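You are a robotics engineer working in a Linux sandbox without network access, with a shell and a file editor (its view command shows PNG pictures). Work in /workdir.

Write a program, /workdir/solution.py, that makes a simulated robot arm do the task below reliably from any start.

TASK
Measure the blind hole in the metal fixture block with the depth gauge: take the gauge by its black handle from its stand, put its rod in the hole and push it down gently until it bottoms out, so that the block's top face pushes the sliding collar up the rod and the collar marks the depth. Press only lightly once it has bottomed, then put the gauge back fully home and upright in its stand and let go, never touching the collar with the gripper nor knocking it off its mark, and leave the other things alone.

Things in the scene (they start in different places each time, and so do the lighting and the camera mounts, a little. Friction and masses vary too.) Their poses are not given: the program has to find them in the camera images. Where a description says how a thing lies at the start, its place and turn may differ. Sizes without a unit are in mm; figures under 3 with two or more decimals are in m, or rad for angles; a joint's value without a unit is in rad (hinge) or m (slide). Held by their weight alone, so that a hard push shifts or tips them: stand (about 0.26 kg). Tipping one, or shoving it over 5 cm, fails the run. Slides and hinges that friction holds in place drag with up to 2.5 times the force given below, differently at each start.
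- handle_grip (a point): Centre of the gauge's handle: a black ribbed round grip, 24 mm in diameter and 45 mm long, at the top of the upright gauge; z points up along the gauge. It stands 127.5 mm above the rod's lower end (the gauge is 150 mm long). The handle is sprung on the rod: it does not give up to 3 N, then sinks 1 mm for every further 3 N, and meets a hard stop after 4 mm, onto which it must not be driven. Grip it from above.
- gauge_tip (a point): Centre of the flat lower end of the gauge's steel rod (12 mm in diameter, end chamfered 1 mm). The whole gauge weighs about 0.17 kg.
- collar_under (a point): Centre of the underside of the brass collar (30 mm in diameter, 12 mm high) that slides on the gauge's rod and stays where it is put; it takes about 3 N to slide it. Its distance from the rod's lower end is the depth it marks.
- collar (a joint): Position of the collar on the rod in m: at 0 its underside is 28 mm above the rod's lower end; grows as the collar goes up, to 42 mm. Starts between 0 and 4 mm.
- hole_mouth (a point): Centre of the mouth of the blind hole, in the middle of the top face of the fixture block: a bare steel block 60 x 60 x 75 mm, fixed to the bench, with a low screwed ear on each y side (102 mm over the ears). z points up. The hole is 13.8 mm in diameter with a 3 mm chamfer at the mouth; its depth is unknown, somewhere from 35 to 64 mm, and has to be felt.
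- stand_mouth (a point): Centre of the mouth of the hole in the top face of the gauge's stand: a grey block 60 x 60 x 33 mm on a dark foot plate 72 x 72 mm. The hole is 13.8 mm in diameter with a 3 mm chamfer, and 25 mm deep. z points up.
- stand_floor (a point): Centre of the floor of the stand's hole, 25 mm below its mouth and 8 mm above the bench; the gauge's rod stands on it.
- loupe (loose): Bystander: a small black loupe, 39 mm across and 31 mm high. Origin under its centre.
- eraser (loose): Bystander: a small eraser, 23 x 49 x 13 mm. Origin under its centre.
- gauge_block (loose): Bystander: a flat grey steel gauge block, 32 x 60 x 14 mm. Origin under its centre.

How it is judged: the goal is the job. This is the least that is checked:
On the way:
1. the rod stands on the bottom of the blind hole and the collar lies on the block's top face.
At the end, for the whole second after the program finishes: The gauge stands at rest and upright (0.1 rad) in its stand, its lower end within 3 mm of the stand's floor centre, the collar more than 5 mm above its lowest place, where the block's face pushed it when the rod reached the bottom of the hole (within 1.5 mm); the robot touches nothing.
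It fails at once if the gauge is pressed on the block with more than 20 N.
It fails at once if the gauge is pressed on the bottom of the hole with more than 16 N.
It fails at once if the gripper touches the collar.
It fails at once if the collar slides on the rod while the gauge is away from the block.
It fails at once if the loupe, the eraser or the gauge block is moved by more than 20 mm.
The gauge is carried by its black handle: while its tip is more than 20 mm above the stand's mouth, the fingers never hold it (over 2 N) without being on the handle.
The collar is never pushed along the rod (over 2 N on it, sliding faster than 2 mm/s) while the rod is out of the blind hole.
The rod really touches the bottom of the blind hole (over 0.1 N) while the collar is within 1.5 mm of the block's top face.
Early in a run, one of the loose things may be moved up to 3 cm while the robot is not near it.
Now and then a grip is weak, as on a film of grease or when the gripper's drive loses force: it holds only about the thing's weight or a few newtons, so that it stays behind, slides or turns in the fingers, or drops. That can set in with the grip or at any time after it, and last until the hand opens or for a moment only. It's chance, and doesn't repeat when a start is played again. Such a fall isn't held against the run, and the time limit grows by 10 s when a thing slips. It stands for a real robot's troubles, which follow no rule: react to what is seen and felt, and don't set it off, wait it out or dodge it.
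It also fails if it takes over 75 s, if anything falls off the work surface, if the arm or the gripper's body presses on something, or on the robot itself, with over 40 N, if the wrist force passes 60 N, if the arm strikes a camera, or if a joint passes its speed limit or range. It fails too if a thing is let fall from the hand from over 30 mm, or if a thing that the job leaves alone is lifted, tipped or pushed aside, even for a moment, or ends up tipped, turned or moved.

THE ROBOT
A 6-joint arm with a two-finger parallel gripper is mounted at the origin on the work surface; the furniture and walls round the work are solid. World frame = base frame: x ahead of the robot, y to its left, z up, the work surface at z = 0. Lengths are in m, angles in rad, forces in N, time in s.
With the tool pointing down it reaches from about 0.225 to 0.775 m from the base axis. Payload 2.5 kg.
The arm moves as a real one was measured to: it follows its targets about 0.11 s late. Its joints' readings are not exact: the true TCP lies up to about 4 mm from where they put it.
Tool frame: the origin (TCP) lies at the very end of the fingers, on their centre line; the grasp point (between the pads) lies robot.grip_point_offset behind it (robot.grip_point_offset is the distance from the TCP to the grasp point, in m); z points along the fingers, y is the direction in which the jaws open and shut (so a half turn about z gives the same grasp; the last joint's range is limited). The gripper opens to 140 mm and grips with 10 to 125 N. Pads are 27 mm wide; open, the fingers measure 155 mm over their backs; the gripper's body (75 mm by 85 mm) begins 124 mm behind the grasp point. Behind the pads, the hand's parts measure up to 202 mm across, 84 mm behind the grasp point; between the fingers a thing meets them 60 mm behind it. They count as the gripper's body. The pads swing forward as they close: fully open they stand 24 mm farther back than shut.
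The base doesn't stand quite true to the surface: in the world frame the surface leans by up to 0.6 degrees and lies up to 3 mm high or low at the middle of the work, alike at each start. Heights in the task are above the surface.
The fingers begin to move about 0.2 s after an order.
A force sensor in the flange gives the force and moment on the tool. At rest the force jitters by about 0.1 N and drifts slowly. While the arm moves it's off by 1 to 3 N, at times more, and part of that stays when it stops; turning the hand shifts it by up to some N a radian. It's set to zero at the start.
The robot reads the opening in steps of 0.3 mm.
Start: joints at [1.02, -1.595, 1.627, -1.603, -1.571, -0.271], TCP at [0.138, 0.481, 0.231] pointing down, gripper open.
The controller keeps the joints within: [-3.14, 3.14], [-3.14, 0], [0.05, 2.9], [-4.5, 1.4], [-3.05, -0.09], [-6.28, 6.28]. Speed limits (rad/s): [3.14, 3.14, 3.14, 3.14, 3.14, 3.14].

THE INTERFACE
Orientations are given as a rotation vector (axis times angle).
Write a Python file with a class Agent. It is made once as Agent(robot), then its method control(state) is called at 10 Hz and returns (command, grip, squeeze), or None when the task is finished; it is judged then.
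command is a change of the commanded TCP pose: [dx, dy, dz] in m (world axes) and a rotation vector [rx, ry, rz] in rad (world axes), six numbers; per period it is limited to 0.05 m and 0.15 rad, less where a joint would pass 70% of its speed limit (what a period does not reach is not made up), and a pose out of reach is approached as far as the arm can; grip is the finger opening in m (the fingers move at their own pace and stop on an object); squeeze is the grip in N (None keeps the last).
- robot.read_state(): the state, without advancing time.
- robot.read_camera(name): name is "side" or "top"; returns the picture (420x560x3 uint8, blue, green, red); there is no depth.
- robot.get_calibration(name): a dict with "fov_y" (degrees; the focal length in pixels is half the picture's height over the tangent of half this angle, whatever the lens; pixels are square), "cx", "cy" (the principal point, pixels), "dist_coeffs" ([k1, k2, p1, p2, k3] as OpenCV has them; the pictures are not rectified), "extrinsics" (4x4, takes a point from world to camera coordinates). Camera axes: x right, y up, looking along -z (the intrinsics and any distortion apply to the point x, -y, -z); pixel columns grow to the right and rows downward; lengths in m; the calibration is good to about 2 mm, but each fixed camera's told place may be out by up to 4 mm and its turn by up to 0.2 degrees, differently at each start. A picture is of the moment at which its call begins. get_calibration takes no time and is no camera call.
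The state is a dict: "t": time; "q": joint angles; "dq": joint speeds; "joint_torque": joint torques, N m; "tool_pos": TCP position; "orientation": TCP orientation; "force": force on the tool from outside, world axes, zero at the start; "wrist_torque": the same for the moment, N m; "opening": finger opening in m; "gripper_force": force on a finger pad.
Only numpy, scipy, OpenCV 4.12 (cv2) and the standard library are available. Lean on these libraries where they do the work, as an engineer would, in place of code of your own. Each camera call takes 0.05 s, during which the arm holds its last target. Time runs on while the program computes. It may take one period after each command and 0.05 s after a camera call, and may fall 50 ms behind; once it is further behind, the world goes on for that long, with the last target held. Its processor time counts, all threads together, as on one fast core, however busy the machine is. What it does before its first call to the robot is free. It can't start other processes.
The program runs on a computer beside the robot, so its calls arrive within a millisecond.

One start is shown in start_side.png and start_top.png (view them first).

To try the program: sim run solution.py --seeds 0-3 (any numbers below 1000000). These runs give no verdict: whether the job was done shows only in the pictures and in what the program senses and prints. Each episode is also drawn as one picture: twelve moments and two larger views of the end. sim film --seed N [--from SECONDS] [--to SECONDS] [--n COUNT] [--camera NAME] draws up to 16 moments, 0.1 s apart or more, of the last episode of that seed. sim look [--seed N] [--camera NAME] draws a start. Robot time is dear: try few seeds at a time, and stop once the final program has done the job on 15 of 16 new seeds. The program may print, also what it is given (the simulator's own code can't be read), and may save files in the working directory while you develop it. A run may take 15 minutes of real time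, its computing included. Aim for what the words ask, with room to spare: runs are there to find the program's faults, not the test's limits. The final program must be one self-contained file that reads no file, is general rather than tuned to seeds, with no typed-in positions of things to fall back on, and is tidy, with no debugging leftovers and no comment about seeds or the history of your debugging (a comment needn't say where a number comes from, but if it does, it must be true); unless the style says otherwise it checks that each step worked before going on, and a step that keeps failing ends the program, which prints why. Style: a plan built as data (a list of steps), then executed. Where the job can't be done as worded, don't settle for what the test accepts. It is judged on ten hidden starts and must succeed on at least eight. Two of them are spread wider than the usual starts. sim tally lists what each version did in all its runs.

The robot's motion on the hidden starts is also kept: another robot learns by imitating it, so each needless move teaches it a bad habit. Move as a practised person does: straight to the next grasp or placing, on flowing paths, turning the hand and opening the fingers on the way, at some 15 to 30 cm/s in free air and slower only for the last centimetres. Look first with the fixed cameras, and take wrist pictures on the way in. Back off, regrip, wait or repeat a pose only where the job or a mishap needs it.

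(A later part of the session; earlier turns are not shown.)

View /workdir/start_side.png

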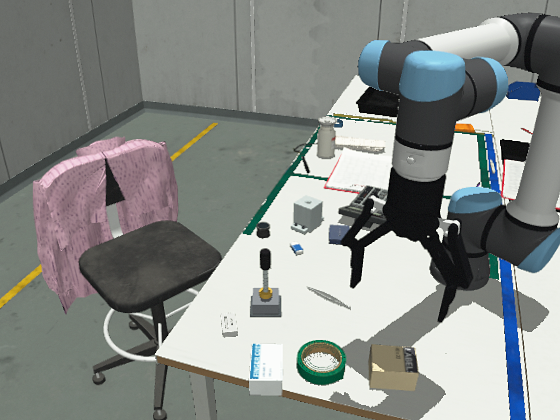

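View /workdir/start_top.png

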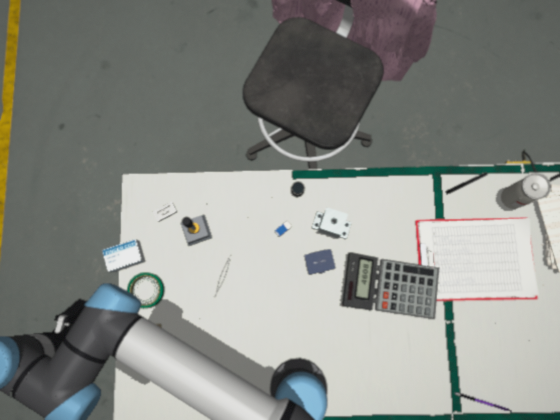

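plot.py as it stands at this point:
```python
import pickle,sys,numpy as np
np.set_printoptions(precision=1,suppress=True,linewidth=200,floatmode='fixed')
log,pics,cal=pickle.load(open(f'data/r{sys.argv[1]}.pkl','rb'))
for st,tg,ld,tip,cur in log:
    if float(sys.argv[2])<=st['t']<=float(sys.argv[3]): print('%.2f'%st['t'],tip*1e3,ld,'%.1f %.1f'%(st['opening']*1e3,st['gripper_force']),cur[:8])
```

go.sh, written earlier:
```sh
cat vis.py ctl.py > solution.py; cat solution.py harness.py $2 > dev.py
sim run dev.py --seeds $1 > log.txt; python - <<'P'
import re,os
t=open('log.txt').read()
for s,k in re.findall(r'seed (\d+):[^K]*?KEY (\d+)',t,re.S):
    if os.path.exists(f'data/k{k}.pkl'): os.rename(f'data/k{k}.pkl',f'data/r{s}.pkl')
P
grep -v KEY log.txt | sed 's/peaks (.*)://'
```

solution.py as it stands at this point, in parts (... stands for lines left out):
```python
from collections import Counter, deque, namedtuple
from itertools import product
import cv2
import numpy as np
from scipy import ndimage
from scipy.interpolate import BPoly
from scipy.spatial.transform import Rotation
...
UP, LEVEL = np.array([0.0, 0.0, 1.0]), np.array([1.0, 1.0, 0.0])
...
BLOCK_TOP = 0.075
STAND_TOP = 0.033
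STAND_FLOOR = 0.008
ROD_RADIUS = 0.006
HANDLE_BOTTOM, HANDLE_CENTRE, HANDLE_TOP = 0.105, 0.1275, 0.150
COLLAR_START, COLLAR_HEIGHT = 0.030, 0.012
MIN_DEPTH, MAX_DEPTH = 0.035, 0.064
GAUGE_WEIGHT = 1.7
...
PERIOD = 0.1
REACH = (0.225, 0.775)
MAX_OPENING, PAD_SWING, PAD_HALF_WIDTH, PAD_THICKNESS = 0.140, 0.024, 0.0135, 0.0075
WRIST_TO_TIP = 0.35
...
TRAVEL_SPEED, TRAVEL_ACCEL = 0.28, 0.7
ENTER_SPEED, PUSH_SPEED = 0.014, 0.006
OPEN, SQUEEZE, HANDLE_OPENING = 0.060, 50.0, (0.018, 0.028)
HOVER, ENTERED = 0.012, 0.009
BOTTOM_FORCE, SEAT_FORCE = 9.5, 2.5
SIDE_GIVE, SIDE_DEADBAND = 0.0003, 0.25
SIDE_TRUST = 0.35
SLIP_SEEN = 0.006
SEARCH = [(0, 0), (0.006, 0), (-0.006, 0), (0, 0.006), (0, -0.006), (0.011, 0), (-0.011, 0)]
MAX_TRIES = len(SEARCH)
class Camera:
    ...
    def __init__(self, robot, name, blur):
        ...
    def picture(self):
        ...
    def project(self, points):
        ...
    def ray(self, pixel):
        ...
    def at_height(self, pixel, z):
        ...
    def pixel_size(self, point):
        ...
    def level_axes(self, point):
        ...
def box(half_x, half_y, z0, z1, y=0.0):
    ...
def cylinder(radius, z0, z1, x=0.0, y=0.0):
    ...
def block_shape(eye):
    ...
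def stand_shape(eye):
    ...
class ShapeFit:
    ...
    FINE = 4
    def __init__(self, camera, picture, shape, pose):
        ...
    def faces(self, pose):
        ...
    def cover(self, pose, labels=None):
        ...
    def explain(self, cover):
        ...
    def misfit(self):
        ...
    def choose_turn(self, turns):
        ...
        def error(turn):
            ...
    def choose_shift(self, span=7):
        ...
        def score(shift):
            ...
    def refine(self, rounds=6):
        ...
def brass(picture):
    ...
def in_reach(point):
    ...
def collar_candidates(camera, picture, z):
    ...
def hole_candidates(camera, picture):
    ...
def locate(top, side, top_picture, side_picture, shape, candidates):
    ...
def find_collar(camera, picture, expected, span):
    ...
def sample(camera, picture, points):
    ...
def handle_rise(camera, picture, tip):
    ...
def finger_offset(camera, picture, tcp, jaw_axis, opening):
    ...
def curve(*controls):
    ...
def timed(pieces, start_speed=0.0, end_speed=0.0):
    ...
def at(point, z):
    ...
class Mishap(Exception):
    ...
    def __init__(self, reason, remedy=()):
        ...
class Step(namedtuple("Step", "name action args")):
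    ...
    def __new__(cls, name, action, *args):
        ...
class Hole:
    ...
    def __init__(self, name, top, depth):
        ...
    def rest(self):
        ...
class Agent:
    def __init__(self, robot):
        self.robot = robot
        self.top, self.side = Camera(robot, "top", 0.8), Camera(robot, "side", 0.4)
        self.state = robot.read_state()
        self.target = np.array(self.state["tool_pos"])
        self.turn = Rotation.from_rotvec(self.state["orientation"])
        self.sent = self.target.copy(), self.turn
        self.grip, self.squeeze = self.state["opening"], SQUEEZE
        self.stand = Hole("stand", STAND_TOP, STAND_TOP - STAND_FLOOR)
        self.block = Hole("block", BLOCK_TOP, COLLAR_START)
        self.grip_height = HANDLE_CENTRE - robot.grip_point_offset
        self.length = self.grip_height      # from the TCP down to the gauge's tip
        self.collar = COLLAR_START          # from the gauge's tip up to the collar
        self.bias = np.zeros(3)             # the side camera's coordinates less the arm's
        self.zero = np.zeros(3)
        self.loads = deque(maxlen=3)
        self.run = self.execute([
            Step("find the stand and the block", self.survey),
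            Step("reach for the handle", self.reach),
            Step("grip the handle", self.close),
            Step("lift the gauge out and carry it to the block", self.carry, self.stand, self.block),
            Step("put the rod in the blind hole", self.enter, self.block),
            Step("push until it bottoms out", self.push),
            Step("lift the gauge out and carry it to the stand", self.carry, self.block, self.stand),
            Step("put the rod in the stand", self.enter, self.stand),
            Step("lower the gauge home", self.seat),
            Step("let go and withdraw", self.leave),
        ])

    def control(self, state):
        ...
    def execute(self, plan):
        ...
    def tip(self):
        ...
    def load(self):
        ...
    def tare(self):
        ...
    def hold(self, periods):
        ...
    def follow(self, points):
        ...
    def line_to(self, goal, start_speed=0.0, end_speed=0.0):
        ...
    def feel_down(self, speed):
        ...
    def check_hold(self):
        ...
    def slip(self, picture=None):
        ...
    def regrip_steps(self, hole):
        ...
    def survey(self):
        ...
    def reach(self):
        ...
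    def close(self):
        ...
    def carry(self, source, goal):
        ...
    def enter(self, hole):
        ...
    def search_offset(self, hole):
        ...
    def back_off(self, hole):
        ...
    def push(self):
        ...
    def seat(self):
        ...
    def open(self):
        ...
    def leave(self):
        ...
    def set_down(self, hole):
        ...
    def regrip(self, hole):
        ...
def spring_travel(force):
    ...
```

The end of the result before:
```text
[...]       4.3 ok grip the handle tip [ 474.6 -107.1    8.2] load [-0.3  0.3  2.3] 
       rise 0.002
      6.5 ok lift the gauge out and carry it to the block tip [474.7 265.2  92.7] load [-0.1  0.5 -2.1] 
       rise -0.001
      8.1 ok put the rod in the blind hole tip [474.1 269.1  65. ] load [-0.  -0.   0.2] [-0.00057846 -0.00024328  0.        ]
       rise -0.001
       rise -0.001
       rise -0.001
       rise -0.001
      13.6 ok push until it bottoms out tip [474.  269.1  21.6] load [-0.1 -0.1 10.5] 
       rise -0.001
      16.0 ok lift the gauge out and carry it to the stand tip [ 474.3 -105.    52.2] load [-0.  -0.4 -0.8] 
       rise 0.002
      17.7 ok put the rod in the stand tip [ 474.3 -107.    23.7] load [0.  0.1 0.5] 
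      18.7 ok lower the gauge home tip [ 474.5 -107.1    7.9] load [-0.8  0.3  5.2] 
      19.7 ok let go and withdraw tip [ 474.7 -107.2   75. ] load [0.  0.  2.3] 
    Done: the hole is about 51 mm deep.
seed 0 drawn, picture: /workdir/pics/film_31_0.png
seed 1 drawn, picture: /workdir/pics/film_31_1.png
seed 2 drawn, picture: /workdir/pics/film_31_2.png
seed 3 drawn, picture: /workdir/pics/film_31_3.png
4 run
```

```bash
cd /workdir; python plot.py 2 3 20
```

View /workdir/pics/film_31_2.png

```text
3.08 [491.6 262.1   8.1] [-0.0  0.0 -0.1] 60.0 0.0 grip the
3.18 [491.6 262.1   8.0] [-0.0  0.0 -0.2] 37.6 0.0 grip the
3.28 [491.7 262.1   8.1] [-0.7 -0.3  2.8] 21.7 48.8 grip the
3.38 [491.7 262.1   8.2] [-0.7 -0.2  2.7] 21.7 48.8 lift the
3.48 [491.5 262.0   8.6] [-0.1  0.0 -1.9] 21.7 48.7 lift the
3.58 [491.3 262.0  12.3] [-0.0  0.0 -1.9] 21.7 48.7 lift the
3.68 [491.3 262.0  22.0] [-0.1 -0.0 -2.2] 21.7 48.7 lift the
3.83 [491.6 261.5  38.6] [-0.1  0.1 -2.2] 21.7 48.7 lift the
3.93 [491.8 258.2  51.5] [-0.1  0.4 -1.4] 21.7 48.7 lift the
4.03 [492.6 248.5  65.5] [-0.1  0.5 -2.6] 21.7 48.7 lift the
4.13 [494.0 231.0  78.8] [-0.0  0.4 -1.5] 21.7 48.7 lift the
4.23 [495.8 207.9  89.9] [-0.0  0.2 -0.9] 21.7 48.7 lift the
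4.33 [497.6 182.5  98.2] [-0.0  0.0 -1.7] 21.7 48.7 lift the
4.43 [499.4 156.3 104.2] [ 0.0  0.0 -1.5] 21.7 48.8 lift the
4.53 [501.2 129.8 108.6] [ 0.0  0.1 -0.3] 21.7 48.8 lift the
4.63 [503.1 103.1 111.7] [-0.0  0.0 -0.2] 21.7 48.8 lift the
4.73 [505.0  76.3 113.6] [0.0 0.0 0.1] 21.7 48.8 lift the
4.83 [506.9  49.5 114.5] [ 0.0  0.0 -1.1] 21.7 48.8 lift the
4.93 [508.8  22.6 114.3] [-0.0  0.0 -1.9] 21.7 48.8 lift the
5.03 [510.7  -4.3 112.9] [-0.0  0.0 -3.0] 21.7 48.8 lift the
5.13 [512.5 -30.6 110.0] [-0.0 -0.1 -1.6] 21.7 48.8 lift the
5.23 [514.1 -54.4 105.5] [ 0.0 -0.4 -1.9] 21.7 48.8 lift the
5.33 [515.1 -72.1  99.4] [-0.0 -0.5 -2.1] 21.7 48.8 lift the
5.43 [515.7 -82.3  92.8] [ 0.0 -0.5 -1.1] 21.7 48.8 put the 
5.58 [515.8 -86.2  86.7] [ 0.1 -0.0 -0.8] 21.7 48.8 put the 
5.68 [515.2 -86.5  84.5] [-0.0  0.0 -1.3] 21.7 48.8 put the 
5.78 [514.7 -86.7  82.8] [-0.0  0.0  0.4] 21.7 48.8 put the 
5.88 [514.5 -86.8  81.8] [0.0 0.0 0.1] 21.7 48.8 put the 
5.98 [514.5 -86.8  80.6] [-0.0  0.0  0.1] 21.7 48.8 put the 
6.08 [514.5 -86.8  79.2] [-0.0  0.0 -0.4] 21.7 48.8 put the 
6.18 [514.5 -86.8  77.8] [-0.0  0.0 -0.3] 21.7 48.8 put the 
6.28 [514.5 -86.8  76.5] [-0.0  0.0 -0.7] 21.7 48.8 put the 
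6.38 [514.5 -86.8  75.1] [-0.1  0.0 -0.7] 21.7 48.8 put the 
6.48 [514.5 -86.8  73.7] [-0.0  0.1 -0.6] 21.7 48.8 put the 
6.58 [514.5 -86.8  72.3] [-0.0  0.0 -0.9] 21.7 48.8 put the 
6.68 [514.5 -86.8  70.8] [-0.0  0.0 -1.0] 21.7 48.8 put the 
6.78 [514.5 -86.8  69.5] [-0.0  0.0 -0.9] 21.7 48.8 put the 
6.88 [514.5 -86.8  68.1] [-0.1  0.0 -0.2] 21.7 48.8 put the 
6.98 [514.5 -86.8  66.7] [-0.0  0.0 -0.1] 21.7 48.8 put the 
7.08 [514.5 -86.8  65.3] [-0.0  0.0 -0.2] 21.7 48.8 push unt
7.18 [514.5 -86.8  63.6] [0.0 0.1 0.4] 21.7 48.8 push unt
7.28 [514.5 -86.8  60.8] [-0.0  0.0  0.3] 21.7 48.8 push unt
7.38 [514.5 -86.8  57.9] [-0.0  0.0 -0.6] 21.7 48.8 push unt
7.48 [514.5 -86.8  54.9] [-0.0  0.0 -0.9] 21.7 48.8 push unt
7.58 [514.4 -86.8  51.9] [-0.0  0.0 -0.1] 21.7 48.8 push unt
7.68 [514.4 -86.8  49.4] [-0.1  0.0 -0.8] 21.7 48.8 push unt
7.78 [514.4 -86.8  47.8] [-0.0  0.0 -1.1] 21.7 48.8 push unt
7.88 [514.4 -86.8  46.9] [-0.0  0.0 -0.9] 21.7 48.8 push unt
7.98 [514.4 -86.8  46.3] [-0.1  0.0 -0.6] 21.7 48.8 push unt
8.08 [514.4 -86.8  45.7] [-0.0  0.0 -0.1] 21.7 48.8 push unt
8.23 [514.6 -86.9  45.2] [-0.5  0.0  3.3] 21.7 49.0 push unt
8.33 [514.6 -86.9  44.7] [-0.5  0.1  2.6] 21.7 49.0 push unt
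8.43 [514.5 -86.9  44.2] [-0.3  0.0  3.0] 21.7 49.0 push unt
8.53 [514.5 -86.9  43.6] [-0.1  0.0  3.1] 21.7 49.0 push unt
8.63 [514.5 -86.9  43.0] [-0.1  0.0  2.8] 21.7 49.0 push unt
8.73 [514.5 -86.9  42.4] [-0.1  0.0  2.1] 21.7 49.0 push unt
8.83 [514.5 -86.9  41.8] [-0.1  0.0  3.1] 21.7 49.0 push unt
8.93 [514.5 -86.9  41.2] [-0.1  0.0  2.6] 21.7 49.0 push unt
9.03 [514.5 -86.9  40.6] [-0.1  0.0  2.3] 21.7 49.0 push unt
9.13 [514.5 -86.9  40.0] [-0.1 -0.0  2.5] 21.7 49.0 push unt
9.28 [514.5 -86.9  39.3] [-0.1  0.0  2.6] 21.7 49.0 push unt
9.38 [514.5 -86.9  38.8] [-0.1 -0.0  3.1] 21.7 49.0 push unt
9.48 [514.5 -86.9  38.2] [-0.1  0.0  3.0] 21.7 49.0 push unt
9.58 [514.5 -86.9  37.6] [-0.1 -0.0  3.0] 21.7 49.0 push unt
9.68 [514.5 -86.9  37.0] [-0.1 -0.1  3.3] 21.7 49.0 push unt
9.78 [514.5 -86.9  36.4] [-0.1 -0.1  3.2] 21.7 49.0 push unt
9.88 [514.5 -86.9  35.8] [-0.1 -0.0  2.8] 21.7 49.0 push unt
9.98 [514.5 -86.9  35.2] [-0.2 -0.0  2.9] 21.7 49.0 push unt
10.08 [514.5 -86.9  34.6] [-0.2 -0.1  3.0] 21.7 49.0 push unt
10.18 [514.5 -86.9  34.0] [-0.2 -0.1  2.6] 21.7 49.0 push unt
10.33 [514.5 -86.9  33.3] [-0.2 -0.1  2.6] 21.7 49.0 push unt
10.43 [514.5 -86.9  32.8] [-0.2 -0.1  2.9] 21.7 49.0 push unt
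10.53 [514.5 -86.9  32.2] [-0.2 -0.1  2.5] 21.7 49.0 push unt
10.63 [514.5 -86.9  31.6] [-0.2 -0.1  1.9] 21.7 49.0 push unt
10.73 [514.5 -86.9  31.0] [-0.2 -0.2  2.6] 21.7 49.0 push unt
10.83 [514.5 -86.9  30.4] [-0.2 -0.1  2.7] 21.7 49.0 push unt
10.93 [514.5 -86.9  29.8] [-0.3 -0.1  2.5] 21.7 49.0 push unt
11.03 [514.5 -86.9  29.2] [-0.2 -0.1  2.6] 21.7 49.0 push unt
11.13 [514.5 -86.9  28.6] [-0.2 -0.1  2.7] 21.7 49.0 push unt
11.23 [514.5 -86.9  28.0] [-0.2 -0.1  2.9] 21.7 49.0 push unt
11.38 [514.5 -86.9  27.3] [-0.2 -0.2  3.0] 21.7 49.0 push unt
11.48 [514.5 -86.9  26.8] [-0.2 -0.2  3.2] 21.7 49.0 push unt
11.58 [514.5 -86.9  26.2] [-0.2 -0.2  2.4] 21.7 49.0 push unt
11.68 [514.5 -86.9  25.6] [-0.2 -0.2  2.6] 21.7 49.0 push unt
11.78 [514.5 -86.9  25.0] [-0.2 -0.2  3.3] 21.7 49.0 push unt
11.88 [514.5 -86.9  24.4] [-0.2 -0.1  3.1] 21.7 49.0 push unt
11.98 [514.5 -86.9  23.8] [-0.2 -0.2  3.5] 21.7 49.0 push unt
12.08 [514.5 -86.9  23.2] [-0.2 -0.2  3.2] 21.7 49.0 push unt
12.18 [514.4 -87.0  22.6] [-0.2 -0.2  3.0] 21.7 49.0 push unt
12.28 [514.5 -87.0  22.0] [-0.1 -0.2  3.1] 21.7 49.0 push unt
12.43 [514.4 -87.0  21.3] [-0.2 -0.2  3.3] 21.7 49.0 push unt
12.53 [514.4 -87.0  20.8] [-0.2 -0.2  2.7] 21.7 49.0 push unt
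12.63 [514.4 -87.0  20.2] [-0.1 -0.2  2.9] 21.7 49.0 push unt
12.73 [514.4 -87.0  19.6] [-0.2 -0.2  3.0] 21.7 49.0 push unt
12.83 [514.4 -87.0  19.0] [-0.1 -0.2  3.4] 21.7 49.0 push unt
12.93 [514.4 -87.0  18.4] [-0.1 -0.2  3.1] 21.7 49.0 push unt
13.03 [514.4 -87.0  17.8] [-0.2 -0.2  2.7] 21.7 49.0 push unt
13.13 [514.5 -87.0  17.2] [-0.4 -0.1  4.2] 21.7 49.1 push unt
13.23 [514.5 -87.0  16.7] [-0.7 -0.0  5.5] 21.7 49.2 push unt
13.33 [514.5 -87.0  16.2] [-0.8  0.1  7.1] 21.7 49.4 push unt
13.48 [514.5 -87.1  15.7] [-0.7  0.2  8.7] 21.7 49.5 push unt
13.58 [514.4 -87.1  15.4] [-0.5  0.1  9.3] 21.7 49.6 push unt
13.68 [514.4 -87.1  15.1] [-0.4  0.1 10.1] 21.7 49.6 push unt
13.78 [514.3 -87.1  14.9] [-0.4  0.1 10.3] 21.7 49.7 lift the
13.88 [514.2 -87.0  15.5] [-0.0  0.1  8.4] 21.7 49.6 lift the
13.98 [513.7 -86.8  19.0] [-0.1  0.0 -2.6] 21.7 48.8 lift the
14.08 [513.5 -86.7  28.9] [-0.1  0.0 -2.2] 21.7 48.8 lift the
14.23 [513.6 -86.8  47.5] [-0.2  0.1 -3.4] 21.7 48.8 lift the
14.33 [513.9 -86.9  64.0] [ 0.0 -0.0 -1.0] 21.7 48.8 lift the
14.43 [513.9 -86.4  77.9] [-0.1 -0.1 -0.9] 21.7 48.9 lift the
14.53 [513.6 -82.6  87.5] [-0.0 -0.4 -2.0] 21.7 48.9 lift the
14.63 [512.9 -71.5  95.7] [-0.0 -0.5 -0.1] 21.7 48.9 lift the
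14.73 [511.8 -52.4 102.8] [ 0.0 -0.4  0.2] 21.7 48.9 lift the
14.83 [510.3 -27.3 108.1] [ 0.0 -0.1 -0.4] 21.7 48.9 lift the
14.93 [508.6  -0.2 111.5] [-0.1 -0.0 -1.5] 21.7 48.9 lift the
15.03 [506.9  27.4 113.3] [-0.0  0.0 -0.2] 21.7 48.8 lift the
15.13 [505.2  55.1 113.8] [0.0 0.0 0.5] 21.7 48.8 lift the
15.23 [503.4  82.7 113.1] [-0.0  0.1  0.0] 21.7 48.8 lift the
15.33 [501.6 110.3 111.3] [-0.0  0.0  0.2] 21.7 48.8 lift the
15.43 [499.9 137.9 108.3] [-0.0  0.0  0.1] 21.7 48.8 lift the
15.53 [498.1 165.1 103.8] [-0.0  0.0 -1.3] 21.7 48.8 lift the
15.63 [496.5 192.1  97.5] [-0.0  0.1 -0.1] 21.7 48.8 lift the
15.73 [494.8 217.8  88.5] [-0.0  0.2  1.1] 21.7 48.8 lift the
15.83 [493.2 239.7  76.6] [-0.1  0.5  0.3] 21.7 48.8 lift the
15.93 [492.2 253.8  63.7] [-0.1  0.6 -0.2] 21.7 48.8 lift the
16.03 [491.5 260.1  52.5] [-0.1  0.3 -0.6] 21.7 48.8 put the 
16.18 [491.4 262.0  44.8] [-0.0  0.0 -0.5] 21.7 48.8 put the 
16.28 [491.5 262.0  42.5] [-0.0  0.0 -1.0] 21.7 48.8 put the 
16.38 [491.5 262.0  40.8] [-0.0 -0.0  0.1] 21.7 48.8 put the 
16.48 [491.5 262.0  39.8] [ 0.0 -0.0  0.4] 21.7 48.8 put the 
16.58 [491.5 262.1  38.5] [ 0.0 -0.0  0.3] 21.7 48.8 put the 
16.68 [491.5 262.1  37.2] [ 0.0 -0.0 -0.4] 21.7 48.8 put the 
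16.78 [491.5 262.0  35.9] [ 0.0 -0.0 -0.2] 21.7 48.8 put the 
16.88 [491.5 262.0  34.5] [ 0.0 -0.0  0.4] 21.7 48.8 put the 
16.98 [491.5 262.0  33.2] [-0.0 -0.0 -0.4] 21.7 48.8 put the 
17.08 [491.5 262.1  31.9] [ 0.0 -0.0  0.1] 21.7 48.8 put the 
17.18 [491.5 262.0  30.5] [ 0.0 -0.0 -0.4] 21.7 48.8 put the 
17.28 [491.5 262.0  29.1] [ 0.0 -0.0  0.0] 21.7 48.8 put the 
17.38 [491.5 262.0  27.7] [0.0 0.0 0.0] 21.7 48.8 put the 
17.48 [491.5 262.1  26.3] [ 0.0 -0.0 -0.8] 21.7 48.8 put the 
17.58 [491.5 262.1  24.9] [-0.0 -0.0  0.1] 21.7 48.8 put the 
17.68 [491.5 262.0  23.5] [-0.0 -0.0 -0.4] 21.7 48.8 lower th
17.78 [491.6 262.1  21.9] [ 0.0 -0.0  0.4] 21.7 48.8 lower th
17.88 [491.5 262.1  19.2] [ 0.0 -0.0  0.0] 21.7 48.8 lower th
17.98 [491.5 262.1  16.2] [ 0.0 -0.0  0.6] 21.7 48.8 lower th
18.08 [491.5 262.0  13.6] [0.0 0.0 0.7] 21.7 48.8 lower th
18.18 [491.5 262.0  11.7] [ 0.1 -0.0  0.6] 21.7 48.8 lower th
18.28 [491.5 262.0  10.4] [ 0.0 -0.0  1.1] 21.7 48.8 lower th
18.38 [491.5 262.0   9.6] [ 0.1 -0.0  1.1] 21.7 48.8 lower th
18.48 [491.5 262.0   8.9] [ 0.1 -0.0  0.6] 21.7 48.8 lower th
18.58 [491.5 262.0   8.2] [-0.2 -0.1  4.2] 21.7 49.2 let go a
18.68 [491.7 262.1   8.0] [-0.9 -0.3  5.0] 21.7 49.3 let go a
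18.78 [491.7 262.1   7.9] [-1.0 -0.4  5.4] 21.7 49.3 let go a
18.88 [491.6 262.1   7.7] [ 0.0 -0.0  1.8] 44.1 0.0 let go a
18.98 [491.5 262.0   8.2] [ 0.0 -0.0  1.2] 60.0 0.0 let go a
19.08 [491.4 262.0  11.7] [-0.0 -0.1  0.0] 60.0 0.0 let go a
19.18 [491.5 262.0  20.4] [-0.0 -0.0 -0.0] 60.0 0.0 let go a
19.28 [491.6 262.1  34.7] [ 0.0 -0.0  0.9] 60.0 0.0 let go a
19.38 [491.8 262.1  52.0] [-0.0 -0.0  0.3] 60.0 0.0 let go a
19.48 [491.9 262.1  66.3] [-0.0 -0.0  1.1] 60.0 0.0 let go a
19.58 [491.9 262.1  75.1] [ 0.0 -0.0  1.9] 60.0 0.0 let go a
```

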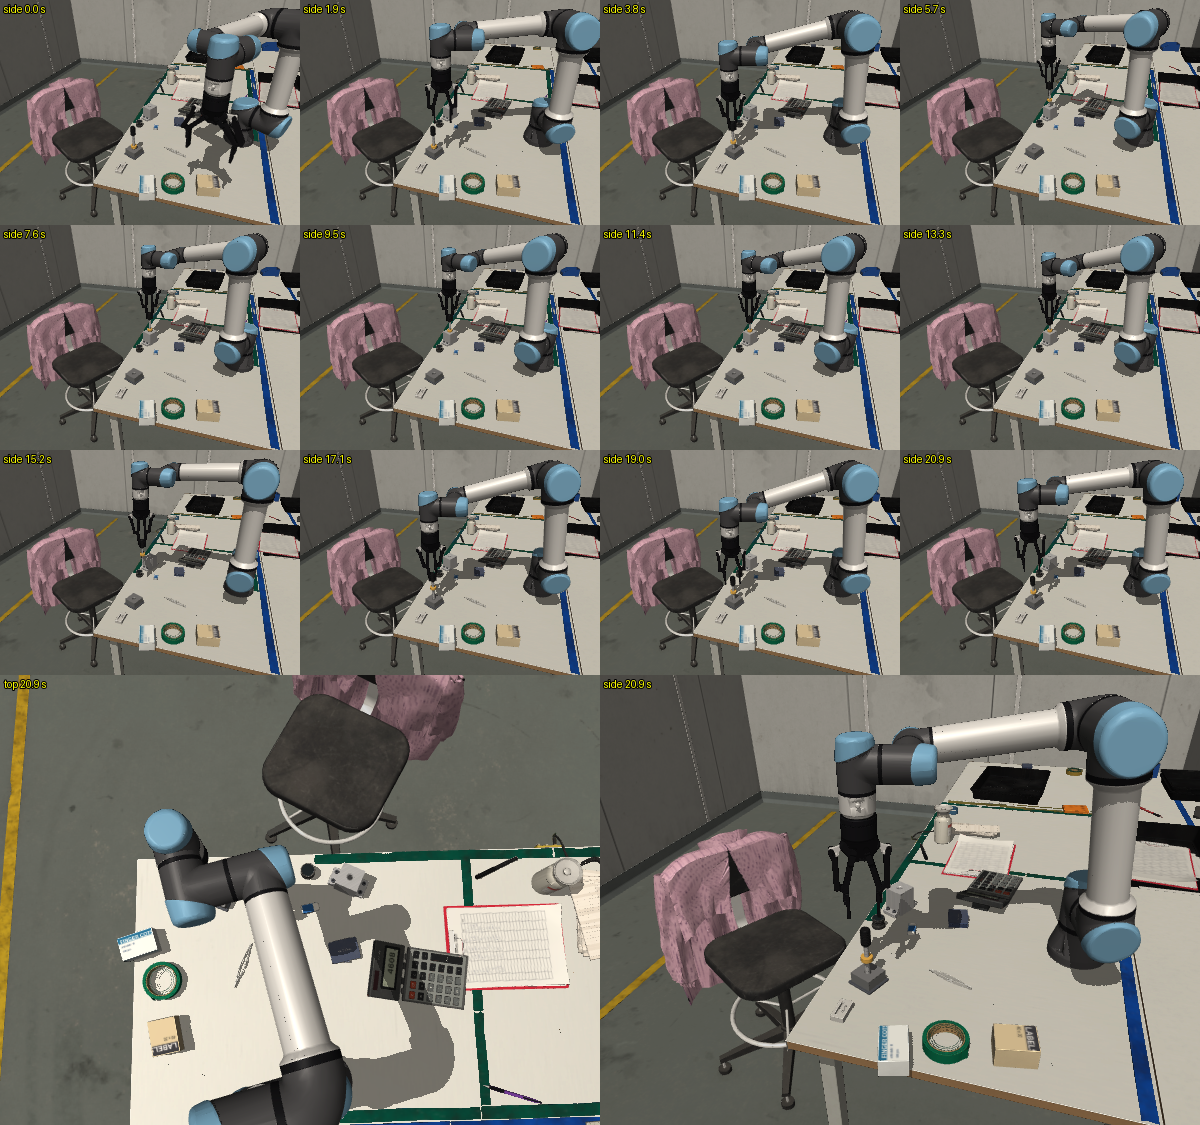

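```bash
cd /workdir; bash go.sh 4-15 | grep -v -e drawn -e printed -e 'find the stand' -e 'let go' | sed 's/np.float64//g; s/\([0-9]\.[0-9]\{4\}\)[0-9]*/\1/g' | awk '/rise/{printf "%s ",$2; next}{print}' | cut -c1-190
```

```text
seed 4: ran (20.01 s, 0.26 s of it while the program computed)
   {'wrist_N': 7.89, 'joint_speed': 0.36}
      3.1 ok reach for the handle tip [488.6 137.1  12.7] load [ 0.1 -0.  -0.2] (((-0.001), (-0.0005)), (-0.0059), (-0.0031))
      3.6 ok grip the handle tip [488.9 137.2   8.1] load [-1.  -0.4  3.3] 
0.001       5.9 ok lift the gauge out and carry it to the block tip [ 465.5 -273.2   92.6] load [ 0.2 -0.6 -1.6] 
-0.002       7.7 ok put the rod in the blind hole tip [ 464.1 -277.9   65.8] load [0.  0.  0.6] [-0.0011 -0.0002  0.        ]
-0.001 -0.001 0.0 0.0       12.6 ok push until it bottoms out tip [ 464.1 -278.2   24.8] load [-0.5  0.5 10.1] 
-0.001       15.1 ok lift the gauge out and carry it to the stand tip [488.5 135.1  52.3] load [-0.   0.3 -0.3] 
0.001       16.8 ok put the rod in the stand tip [488.7 137.2  23.4] load [ 0.  -0.   0.5] 
      17.7 ok lower the gauge home tip [488.7 137.2   8.2] load [-0.1 -0.   3.9] 
    Done: the hole is about 48 mm deep.
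seed 5: ran (26.02 s, 0.17 s of it while the program computed)
   {'wrist_N': 6.23, 'joint_speed': 0.37}
      4.0 ok reach for the handle tip [ 432.9 -223.7   12.7] load [-0.1 -0.1 -0.4] (((-0.0005), (0.004)), (-0.0105), (-0.0008))
      4.5 ok grip the handle tip [ 433.1 -223.8    8.2] load [-0.6 -0.   3.3] 
0.002       6.9 ok lift the gauge out and carry it to the block tip [485.3 220.1  92.7] load [-0.2  0.4 -2.6] 
0.003     9.1 s, put the rod in the blind hole: the rod stands beside the hole
0.003     11.6 s, put the rod in the blind hole: the rod stands beside the hole
0.003     14.0 s, put the rod in the blind hole: the rod stands beside the hole
0.003     16.8 s, put the rod in the blind hole: the rod stands beside the hole
0.003     19.2 s, put the rod in the blind hole: the rod stands beside the hole
0.003     22.1 s, put the rod in the blind hole: the rod stands beside the hole
0.003     24.7 s, put the rod in the blind hole: the rod stands beside the hole
    Giving up: could not put the rod in the blind hole.
seed 6: ran (17.05 s, 0.2 s of it while the program computed)
   {'wrist_N': 9.73, 'joint_speed': 0.38}
      2.6 ok reach for the handle tip [447.2 276.9  12.7] load [-0.2  0.1  0.3] (((-0.0005), (0.0035)), (-0.0113), (-9.5483e-05))
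      3.1 ok grip the handle tip [447.3 277.1   8.2] load [-1.1 -0.4  3.2] 
0.002       5.2 ok lift the gauge out and carry it to the block tip [477.6 -84.6  92.9] load [-0.2 -0.5 -1.7] 
0.002       6.8 ok put the rod in the blind hole tip [478.9 -88.7  65.2] load [-0.2  0.1 -0.6] [0.0010 0.0003 0.        ]
0.002 0.001       9.9 ok push until it bottoms out tip [478.8 -89.   35.3] load [-0.4  0.2 10.8] 
0.002       12.2 ok lift the gauge out and carry it to the stand tip [447.2 275.2  52.2] load [-0.1  0.3 -0.7] 
0.003       13.8 ok put the rod in the stand tip [447.2 277.1  23.1] load [-0.1 -0.  -0.7] 
      14.8 ok lower the gauge home tip [447.3 277.1   8.2] load [-0.6 -0.2  4. ] 
    Done: the hole is about 38 mm deep.
seed 7: ran (22.64 s, 0.19 s of it while the program computed)
   {'wrist_N': 9.61, 'joint_speed': 0.36}
      3.6 ok reach for the handle tip [484.2 -92.9  12.7] load [-0.1  0.1 -1.3] (((-0.0005), (0.003)), (-0.0092), (-1.3805e-05))
      4.1 ok grip the handle tip [484.4 -92.9   8.2] load [-0.8  0.1  2.1] 
0.002       6.4 ok lift the gauge out and carry it to the block tip [506.6 305.2  92.5] load [-0.1  0.6 -1.3] 
0.002       8.0 ok put the rod in the blind hole tip [506.3 309.1  65.5] load [-0.  -0.1 -0.1] [-0.0006 -0.0003   0.        ]
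0.002 0.002 0.002 0.002 0.002 0.002       15.3 ok push until it bottoms out tip [506.1 309.1  14.5] load [-0.  -0.2 10.8] 
0.002       17.8 ok lift the gauge out and carry it to the stand tip [484.3 -90.7  52.3] load [-0.1 -0.4 -1.9] 
0.001       19.4 ok put the rod in the stand tip [484.2 -92.8  23.4] load [ 0.1  0.  -0.8] 
      20.3 ok lower the gauge home tip [484.3 -92.8   8.2] load [-0.2  0.   3.7] 
    Done: the hole is about 58 mm deep.
seed 8: ran (21.73 s, 0.08 s of it while the program computed)
   {'wrist_N': 8.58, 'joint_speed': 0.36}
      2.5 ok reach for the handle tip [419.8 251.4  12.7] load [-0.1  0.  -0.3] (((0.0025), (0.0095)), (-0.0103), (0.0004))
      3.0 ok grip the handle tip [420.  251.7   8.1] load [-1.3 -0.4  3. ] 
0.001       5.5 ok lift the gauge out and carry it to the block tip [ 457.2 -214.3   92.5] load [ 0.  -0.5 -1.5] 
0.003       7.2 ok put the rod in the blind hole tip [ 457.3 -219.1   65.2] load [-0.   0.1 -0.1] [-3.0706e-04 -7.1206e-05  0.0000e+00]
0.003 0.002       14.2 ok push until it bottoms out tip [ 457.2 -219.3   18.6] load [-0.7  0.5 10.3] 
0.002       16.9 ok lift the gauge out and carry it to the stand tip [420.  249.1  52.3] load [-0.1  0.4 -0.6] 
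0.002       18.5 ok put the rod in the stand tip [419.9 251.6  23.1] load [-0.  -0.  -0.5] 
      19.4 ok lower the gauge home tip [420.  251.6   8.2] load [-0.6 -0.2  4.7] 
    Done: the hole is about 55 mm deep.
seed 9: ran (24.59 s, 0.19 s of it while the program computed)
   {'wrist_N': 8.82, 'joint_speed': 0.35}
      3.8 ok reach for the handle tip [ 502.6 -124.2   12.7] load [-0.1  0.1 -1.2] (((-0.0045), (-0.0055)), (-0.0071), (-4.1908e-05))
      4.3 ok grip the handle tip [ 502.7 -124.4    8.2] load [-0.6  0.1  2.3] 
0.0       6.3 ok lift the gauge out and carry it to the block tip [513.3 195.3  92.9] load [-0.1  0.5 -2.3] 
0.004       7.9 ok put the rod in the blind hole tip [513.9 199.4  65.6] load [ 0. -0. -0.] [0.0004 0.0001 0.        ]
0.004       17.4 ok push until it bottoms out tip [513.9 199.4   9.4] load [-0.8 -0.4 10.1] 
0.005       19.6 ok lift the gauge out and carry it to the stand tip [ 502.5 -122.6   52.2] load [-0.  -0.3 -0. ] 
0.001       21.4 ok put the rod in the stand tip [ 502.6 -124.2   22.9] load [-0.   0.   0.6] 
      22.3 ok lower the gauge home tip [ 502.7 -124.3    8.2] load [-0.6  0.1  4.2] 
    Done: the hole is about 64 mm deep.
seed 10: ran (21.48 s, 0.23 s of it while the program computed)
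   {'wrist_N': 8.04, 'joint_speed': 0.36}
      2.9 ok reach for the handle tip [468.3 205.   12.7] load [-0.   0.1 -0.5] (((-0.001), (-0.0015)), (-0.0072), (-0.0006))
      3.4 ok grip the handle tip [468.5 205.1   8.2] load [-0.6 -0.2  3.5] 
0.001       5.6 ok lift the gauge out and carry it to the block tip [ 437.  -198.3   92.5] load [ 0.1 -0.4 -1.4] 
-0.001       7.3 ok put the rod in the blind hole tip [ 436.1 -202.8   65.9] load [0.  0.  0.6] [-0.0005 -0.0001  0.        ]
0.0 0.0       14.2 ok push until it bottoms out tip [ 436.1 -203.1   21. ] load [-0.6  0.2 10.5] 
0.0       16.6 ok lift the gauge out and carry it to the stand tip [468.  203.   52.2] load [-0.   0.4  0.1] 
0.001       18.3 ok put the rod in the stand tip [468.3 205.1  23.1] load [-0.1 -0.  -0.4] 
      19.2 ok lower the gauge home tip [468.4 205.1   8.2] load [-0.6 -0.2  3.8] 
    Done: the hole is about 52 mm deep.
seed 11: ran (19.36 s, 0.21 s of it while the program computed)
   {'wrist_N': 8.42, 'joint_speed': 0.36}
      3.2 ok reach for the handle tip [533.8 135.3  12.6] load [-0.1  0.1 -0.1] (((-0.0065), (0.0045)), (-0.0050), (-0.0069))
      3.7 ok grip the handle tip [534.  135.3   8.2] load [-1.2 -0.4  3.1] 
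0.001       5.7 ok lift the gauge out and carry it to the block tip [ 537.2 -209.7   92.7] load [-0.  -0.5 -2. ] 
0.002       7.5 ok put the rod in the blind hole tip [ 534.9 -214.1   64.9] load [ 0.   0.2 -0.1] [-0.0023 -0.0007  0.        ]
0.002 0.002 0.002 0.002       12.3 ok push until it bottoms out tip [ 534.8 -214.3   25.4] load [-0.3  0.3 10.1] 
0.001       14.5 ok lift the gauge out and carry it to the stand tip [533.8 133.6  52.2] load [-0.   0.3 -0.8] 
0.003       16.2 ok put the rod in the stand tip [533.9 135.4  23.4] load [-0.  -0.  -0.5] 
      17.1 ok lower the gauge home tip [533.9 135.4   8.2] load [-0.3 -0.1  3.2] 
    Done: the hole is about 48 mm deep.
seed 12: ran (21.73 s, 0.18 s of it while the program computed)
   {'wrist_N': 8.36, 'joint_speed': 0.36}
      4.1 ok reach for the handle tip [ 477.5 -247.    12.6] load [ 0.   0.2 -0.6] (((-0.002), (0.003)), (-0.0042), (-0.0008))
      4.6 ok grip the handle tip [ 477.7 -247.2    8.2] load [-0.7  0.2  2.9] 
0.002       7.2 ok lift the gauge out and carry it to the block tip [469.8 232.9  92.4] load [ 0.1  0.6 -0.7] 
0.0       8.8 ok put the rod in the blind hole tip [470.4 237.8  65.4] load [-0.  -0.1 -0. ] [0.0006 0.0002 0.        ]
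0.0 0.0 0.0 0.0       14.0 ok push until it bottoms out tip [470.3 237.8  22.8] load [-0.9 -0.3 10.1] 
0.0       16.8 ok lift the gauge out and carry it to the stand tip [ 477.4 -244.7   51.9] load [-0.2 -0.5 -0.1] 
0.002       18.4 ok put the rod in the stand tip [ 477.6 -247.    24. ] load [-0.   0.   0.8] 
      19.4 ok lower the gauge home tip [ 477.7 -247.1    8. ] load [-0.9  0.2  5.9] 
    Done: the hole is about 50 mm deep.
seed 13: ran (19.43 s, 0.23 s of it while the program computed)
   {'wrist_N': 9.01, 'joint_speed': 0.36}
      3.8 ok reach for the handle tip [ 446.8 -131.    12.7] load [-0.   0.  -0.1] (((0.0025), (0.0035)), (-0.0107), (0.0021))
      4.3 ok grip the handle tip [ 447.  -131.     8.1] load [-1.   0.   3.2] 
0.003       6.4 ok lift the gauge out and carry it to the block tip [502.  252.4  92.8] load [ 0.1  0.5 -0.9] 
0.003       8.3 ok put the rod in the blind hole tip [501.8 256.5  64.9] load [ 0.  -0.1  0.6] [-0.0009 -0.0003   0.        ]
0.004 0.004 0.004       12.2 ok push until it bottoms out tip [501.7 256.5  30.4] load [-0.3 -0.1 11.1] 
0.004       14.6 ok lift the gauge out and carry it to the stand tip [ 447.1 -128.9   52.3] load [-0.1 -0.3 -1.1] 
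0.003       16.2 ok put the rod in the stand tip [ 446.9 -130.9   23.1] load [ 0.   0.1 -0.5] 
      17.1 ok lower the gauge home tip [ 446.9 -130.9    8.2] load [-0.4  0.1  3.6] 
    Done: the hole is about 42 mm deep.
seed 14: ran (23.98 s, 0.08 s of it while the program computed)
   {'wrist_N': 8.39, 'joint_speed': 0.35}
      4.0 ok reach for the handle tip [ 512.5 -238.7   12.6] load [-0.   0.1 -0.4] (((-0.004), (0.004)), (-0.0074), (-0.0017))
      4.5 ok grip the handle tip [ 512.6 -238.9    8.2] load [-0.9  0.1  3.2] 
0.002       6.7 ok lift the gauge out and carry it to the block tip [524.1 134.1  92.8] load [-0.   0.6 -1.5] 
0.002       8.5 ok put the rod in the blind hole tip [526.2 139.   65.7] load [-0.  -0.1  1.3] [0.0018 0.0007 0.        ]
0.001 0.002 0.002 0.002 0.002 0.002 0.002       16.7 ok push until it bottoms out tip [526.1 138.9   9.5] load [-0.5 -0.1 10.6] 
0.002       19.1 ok lift the gauge out and carry it to the stand tip [ 512.4 -236.8   52. ] load [-0.  -0.4  0.2] 
0.002       20.8 ok put the rod in the stand tip [ 512.5 -238.7   23.7] load [ 0.  -0.  -0.2] 
      21.7 ok lower the gauge home tip [ 512.5 -238.7    8.3] load [-0.1  0.1  2.9] 
    Done: the hole is about 64 mm deep.
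seed 15: ran (18.2 s, 0.35 s of it while the program computed)
   {'wrist_N': 8.48, 'joint_speed': 0.36}
      2.9 ok reach for the handle tip [439.4 235.7  12.7] load [ 0.   0.1 -0.7] (((0.003), (0.001)), (-0.0071), (0.0011))
      3.4 ok grip the handle tip [439.7 235.9   8.2] load [-0.7 -0.2  3.4] 
0.0       5.8 ok lift the gauge out and carry it to the block tip [ 430.6 -239.    92.5] load [ 0.  -0.5 -2.3] 
0.001       7.6 ok put the rod in the blind hole tip [ 430.1 -244.    65.5] load [-0.1  0.1  0.5] [-3.3914e-04 -7.0838e-05  0.0000e+00]
0.001 0.001       10.6 ok push until it bottoms out tip [ 430.1 -244.2   35.8] load [-0.3  0.3 10.9] 
-0.001       13.2 ok lift the gauge out and carry it to the stand tip [439.4 233.5  52. ] load [-0.   0.5 -0.5] 
0.003       15.0 ok put the rod in the stand tip [439.5 235.9  22.9] load [0.  0.  0.5] 
      15.9 ok lower the gauge home tip [439.6 235.9   8.2] load [-0.6 -0.2  4.6] 
    Done: the hole is about 37 mm deep.
12 run
```

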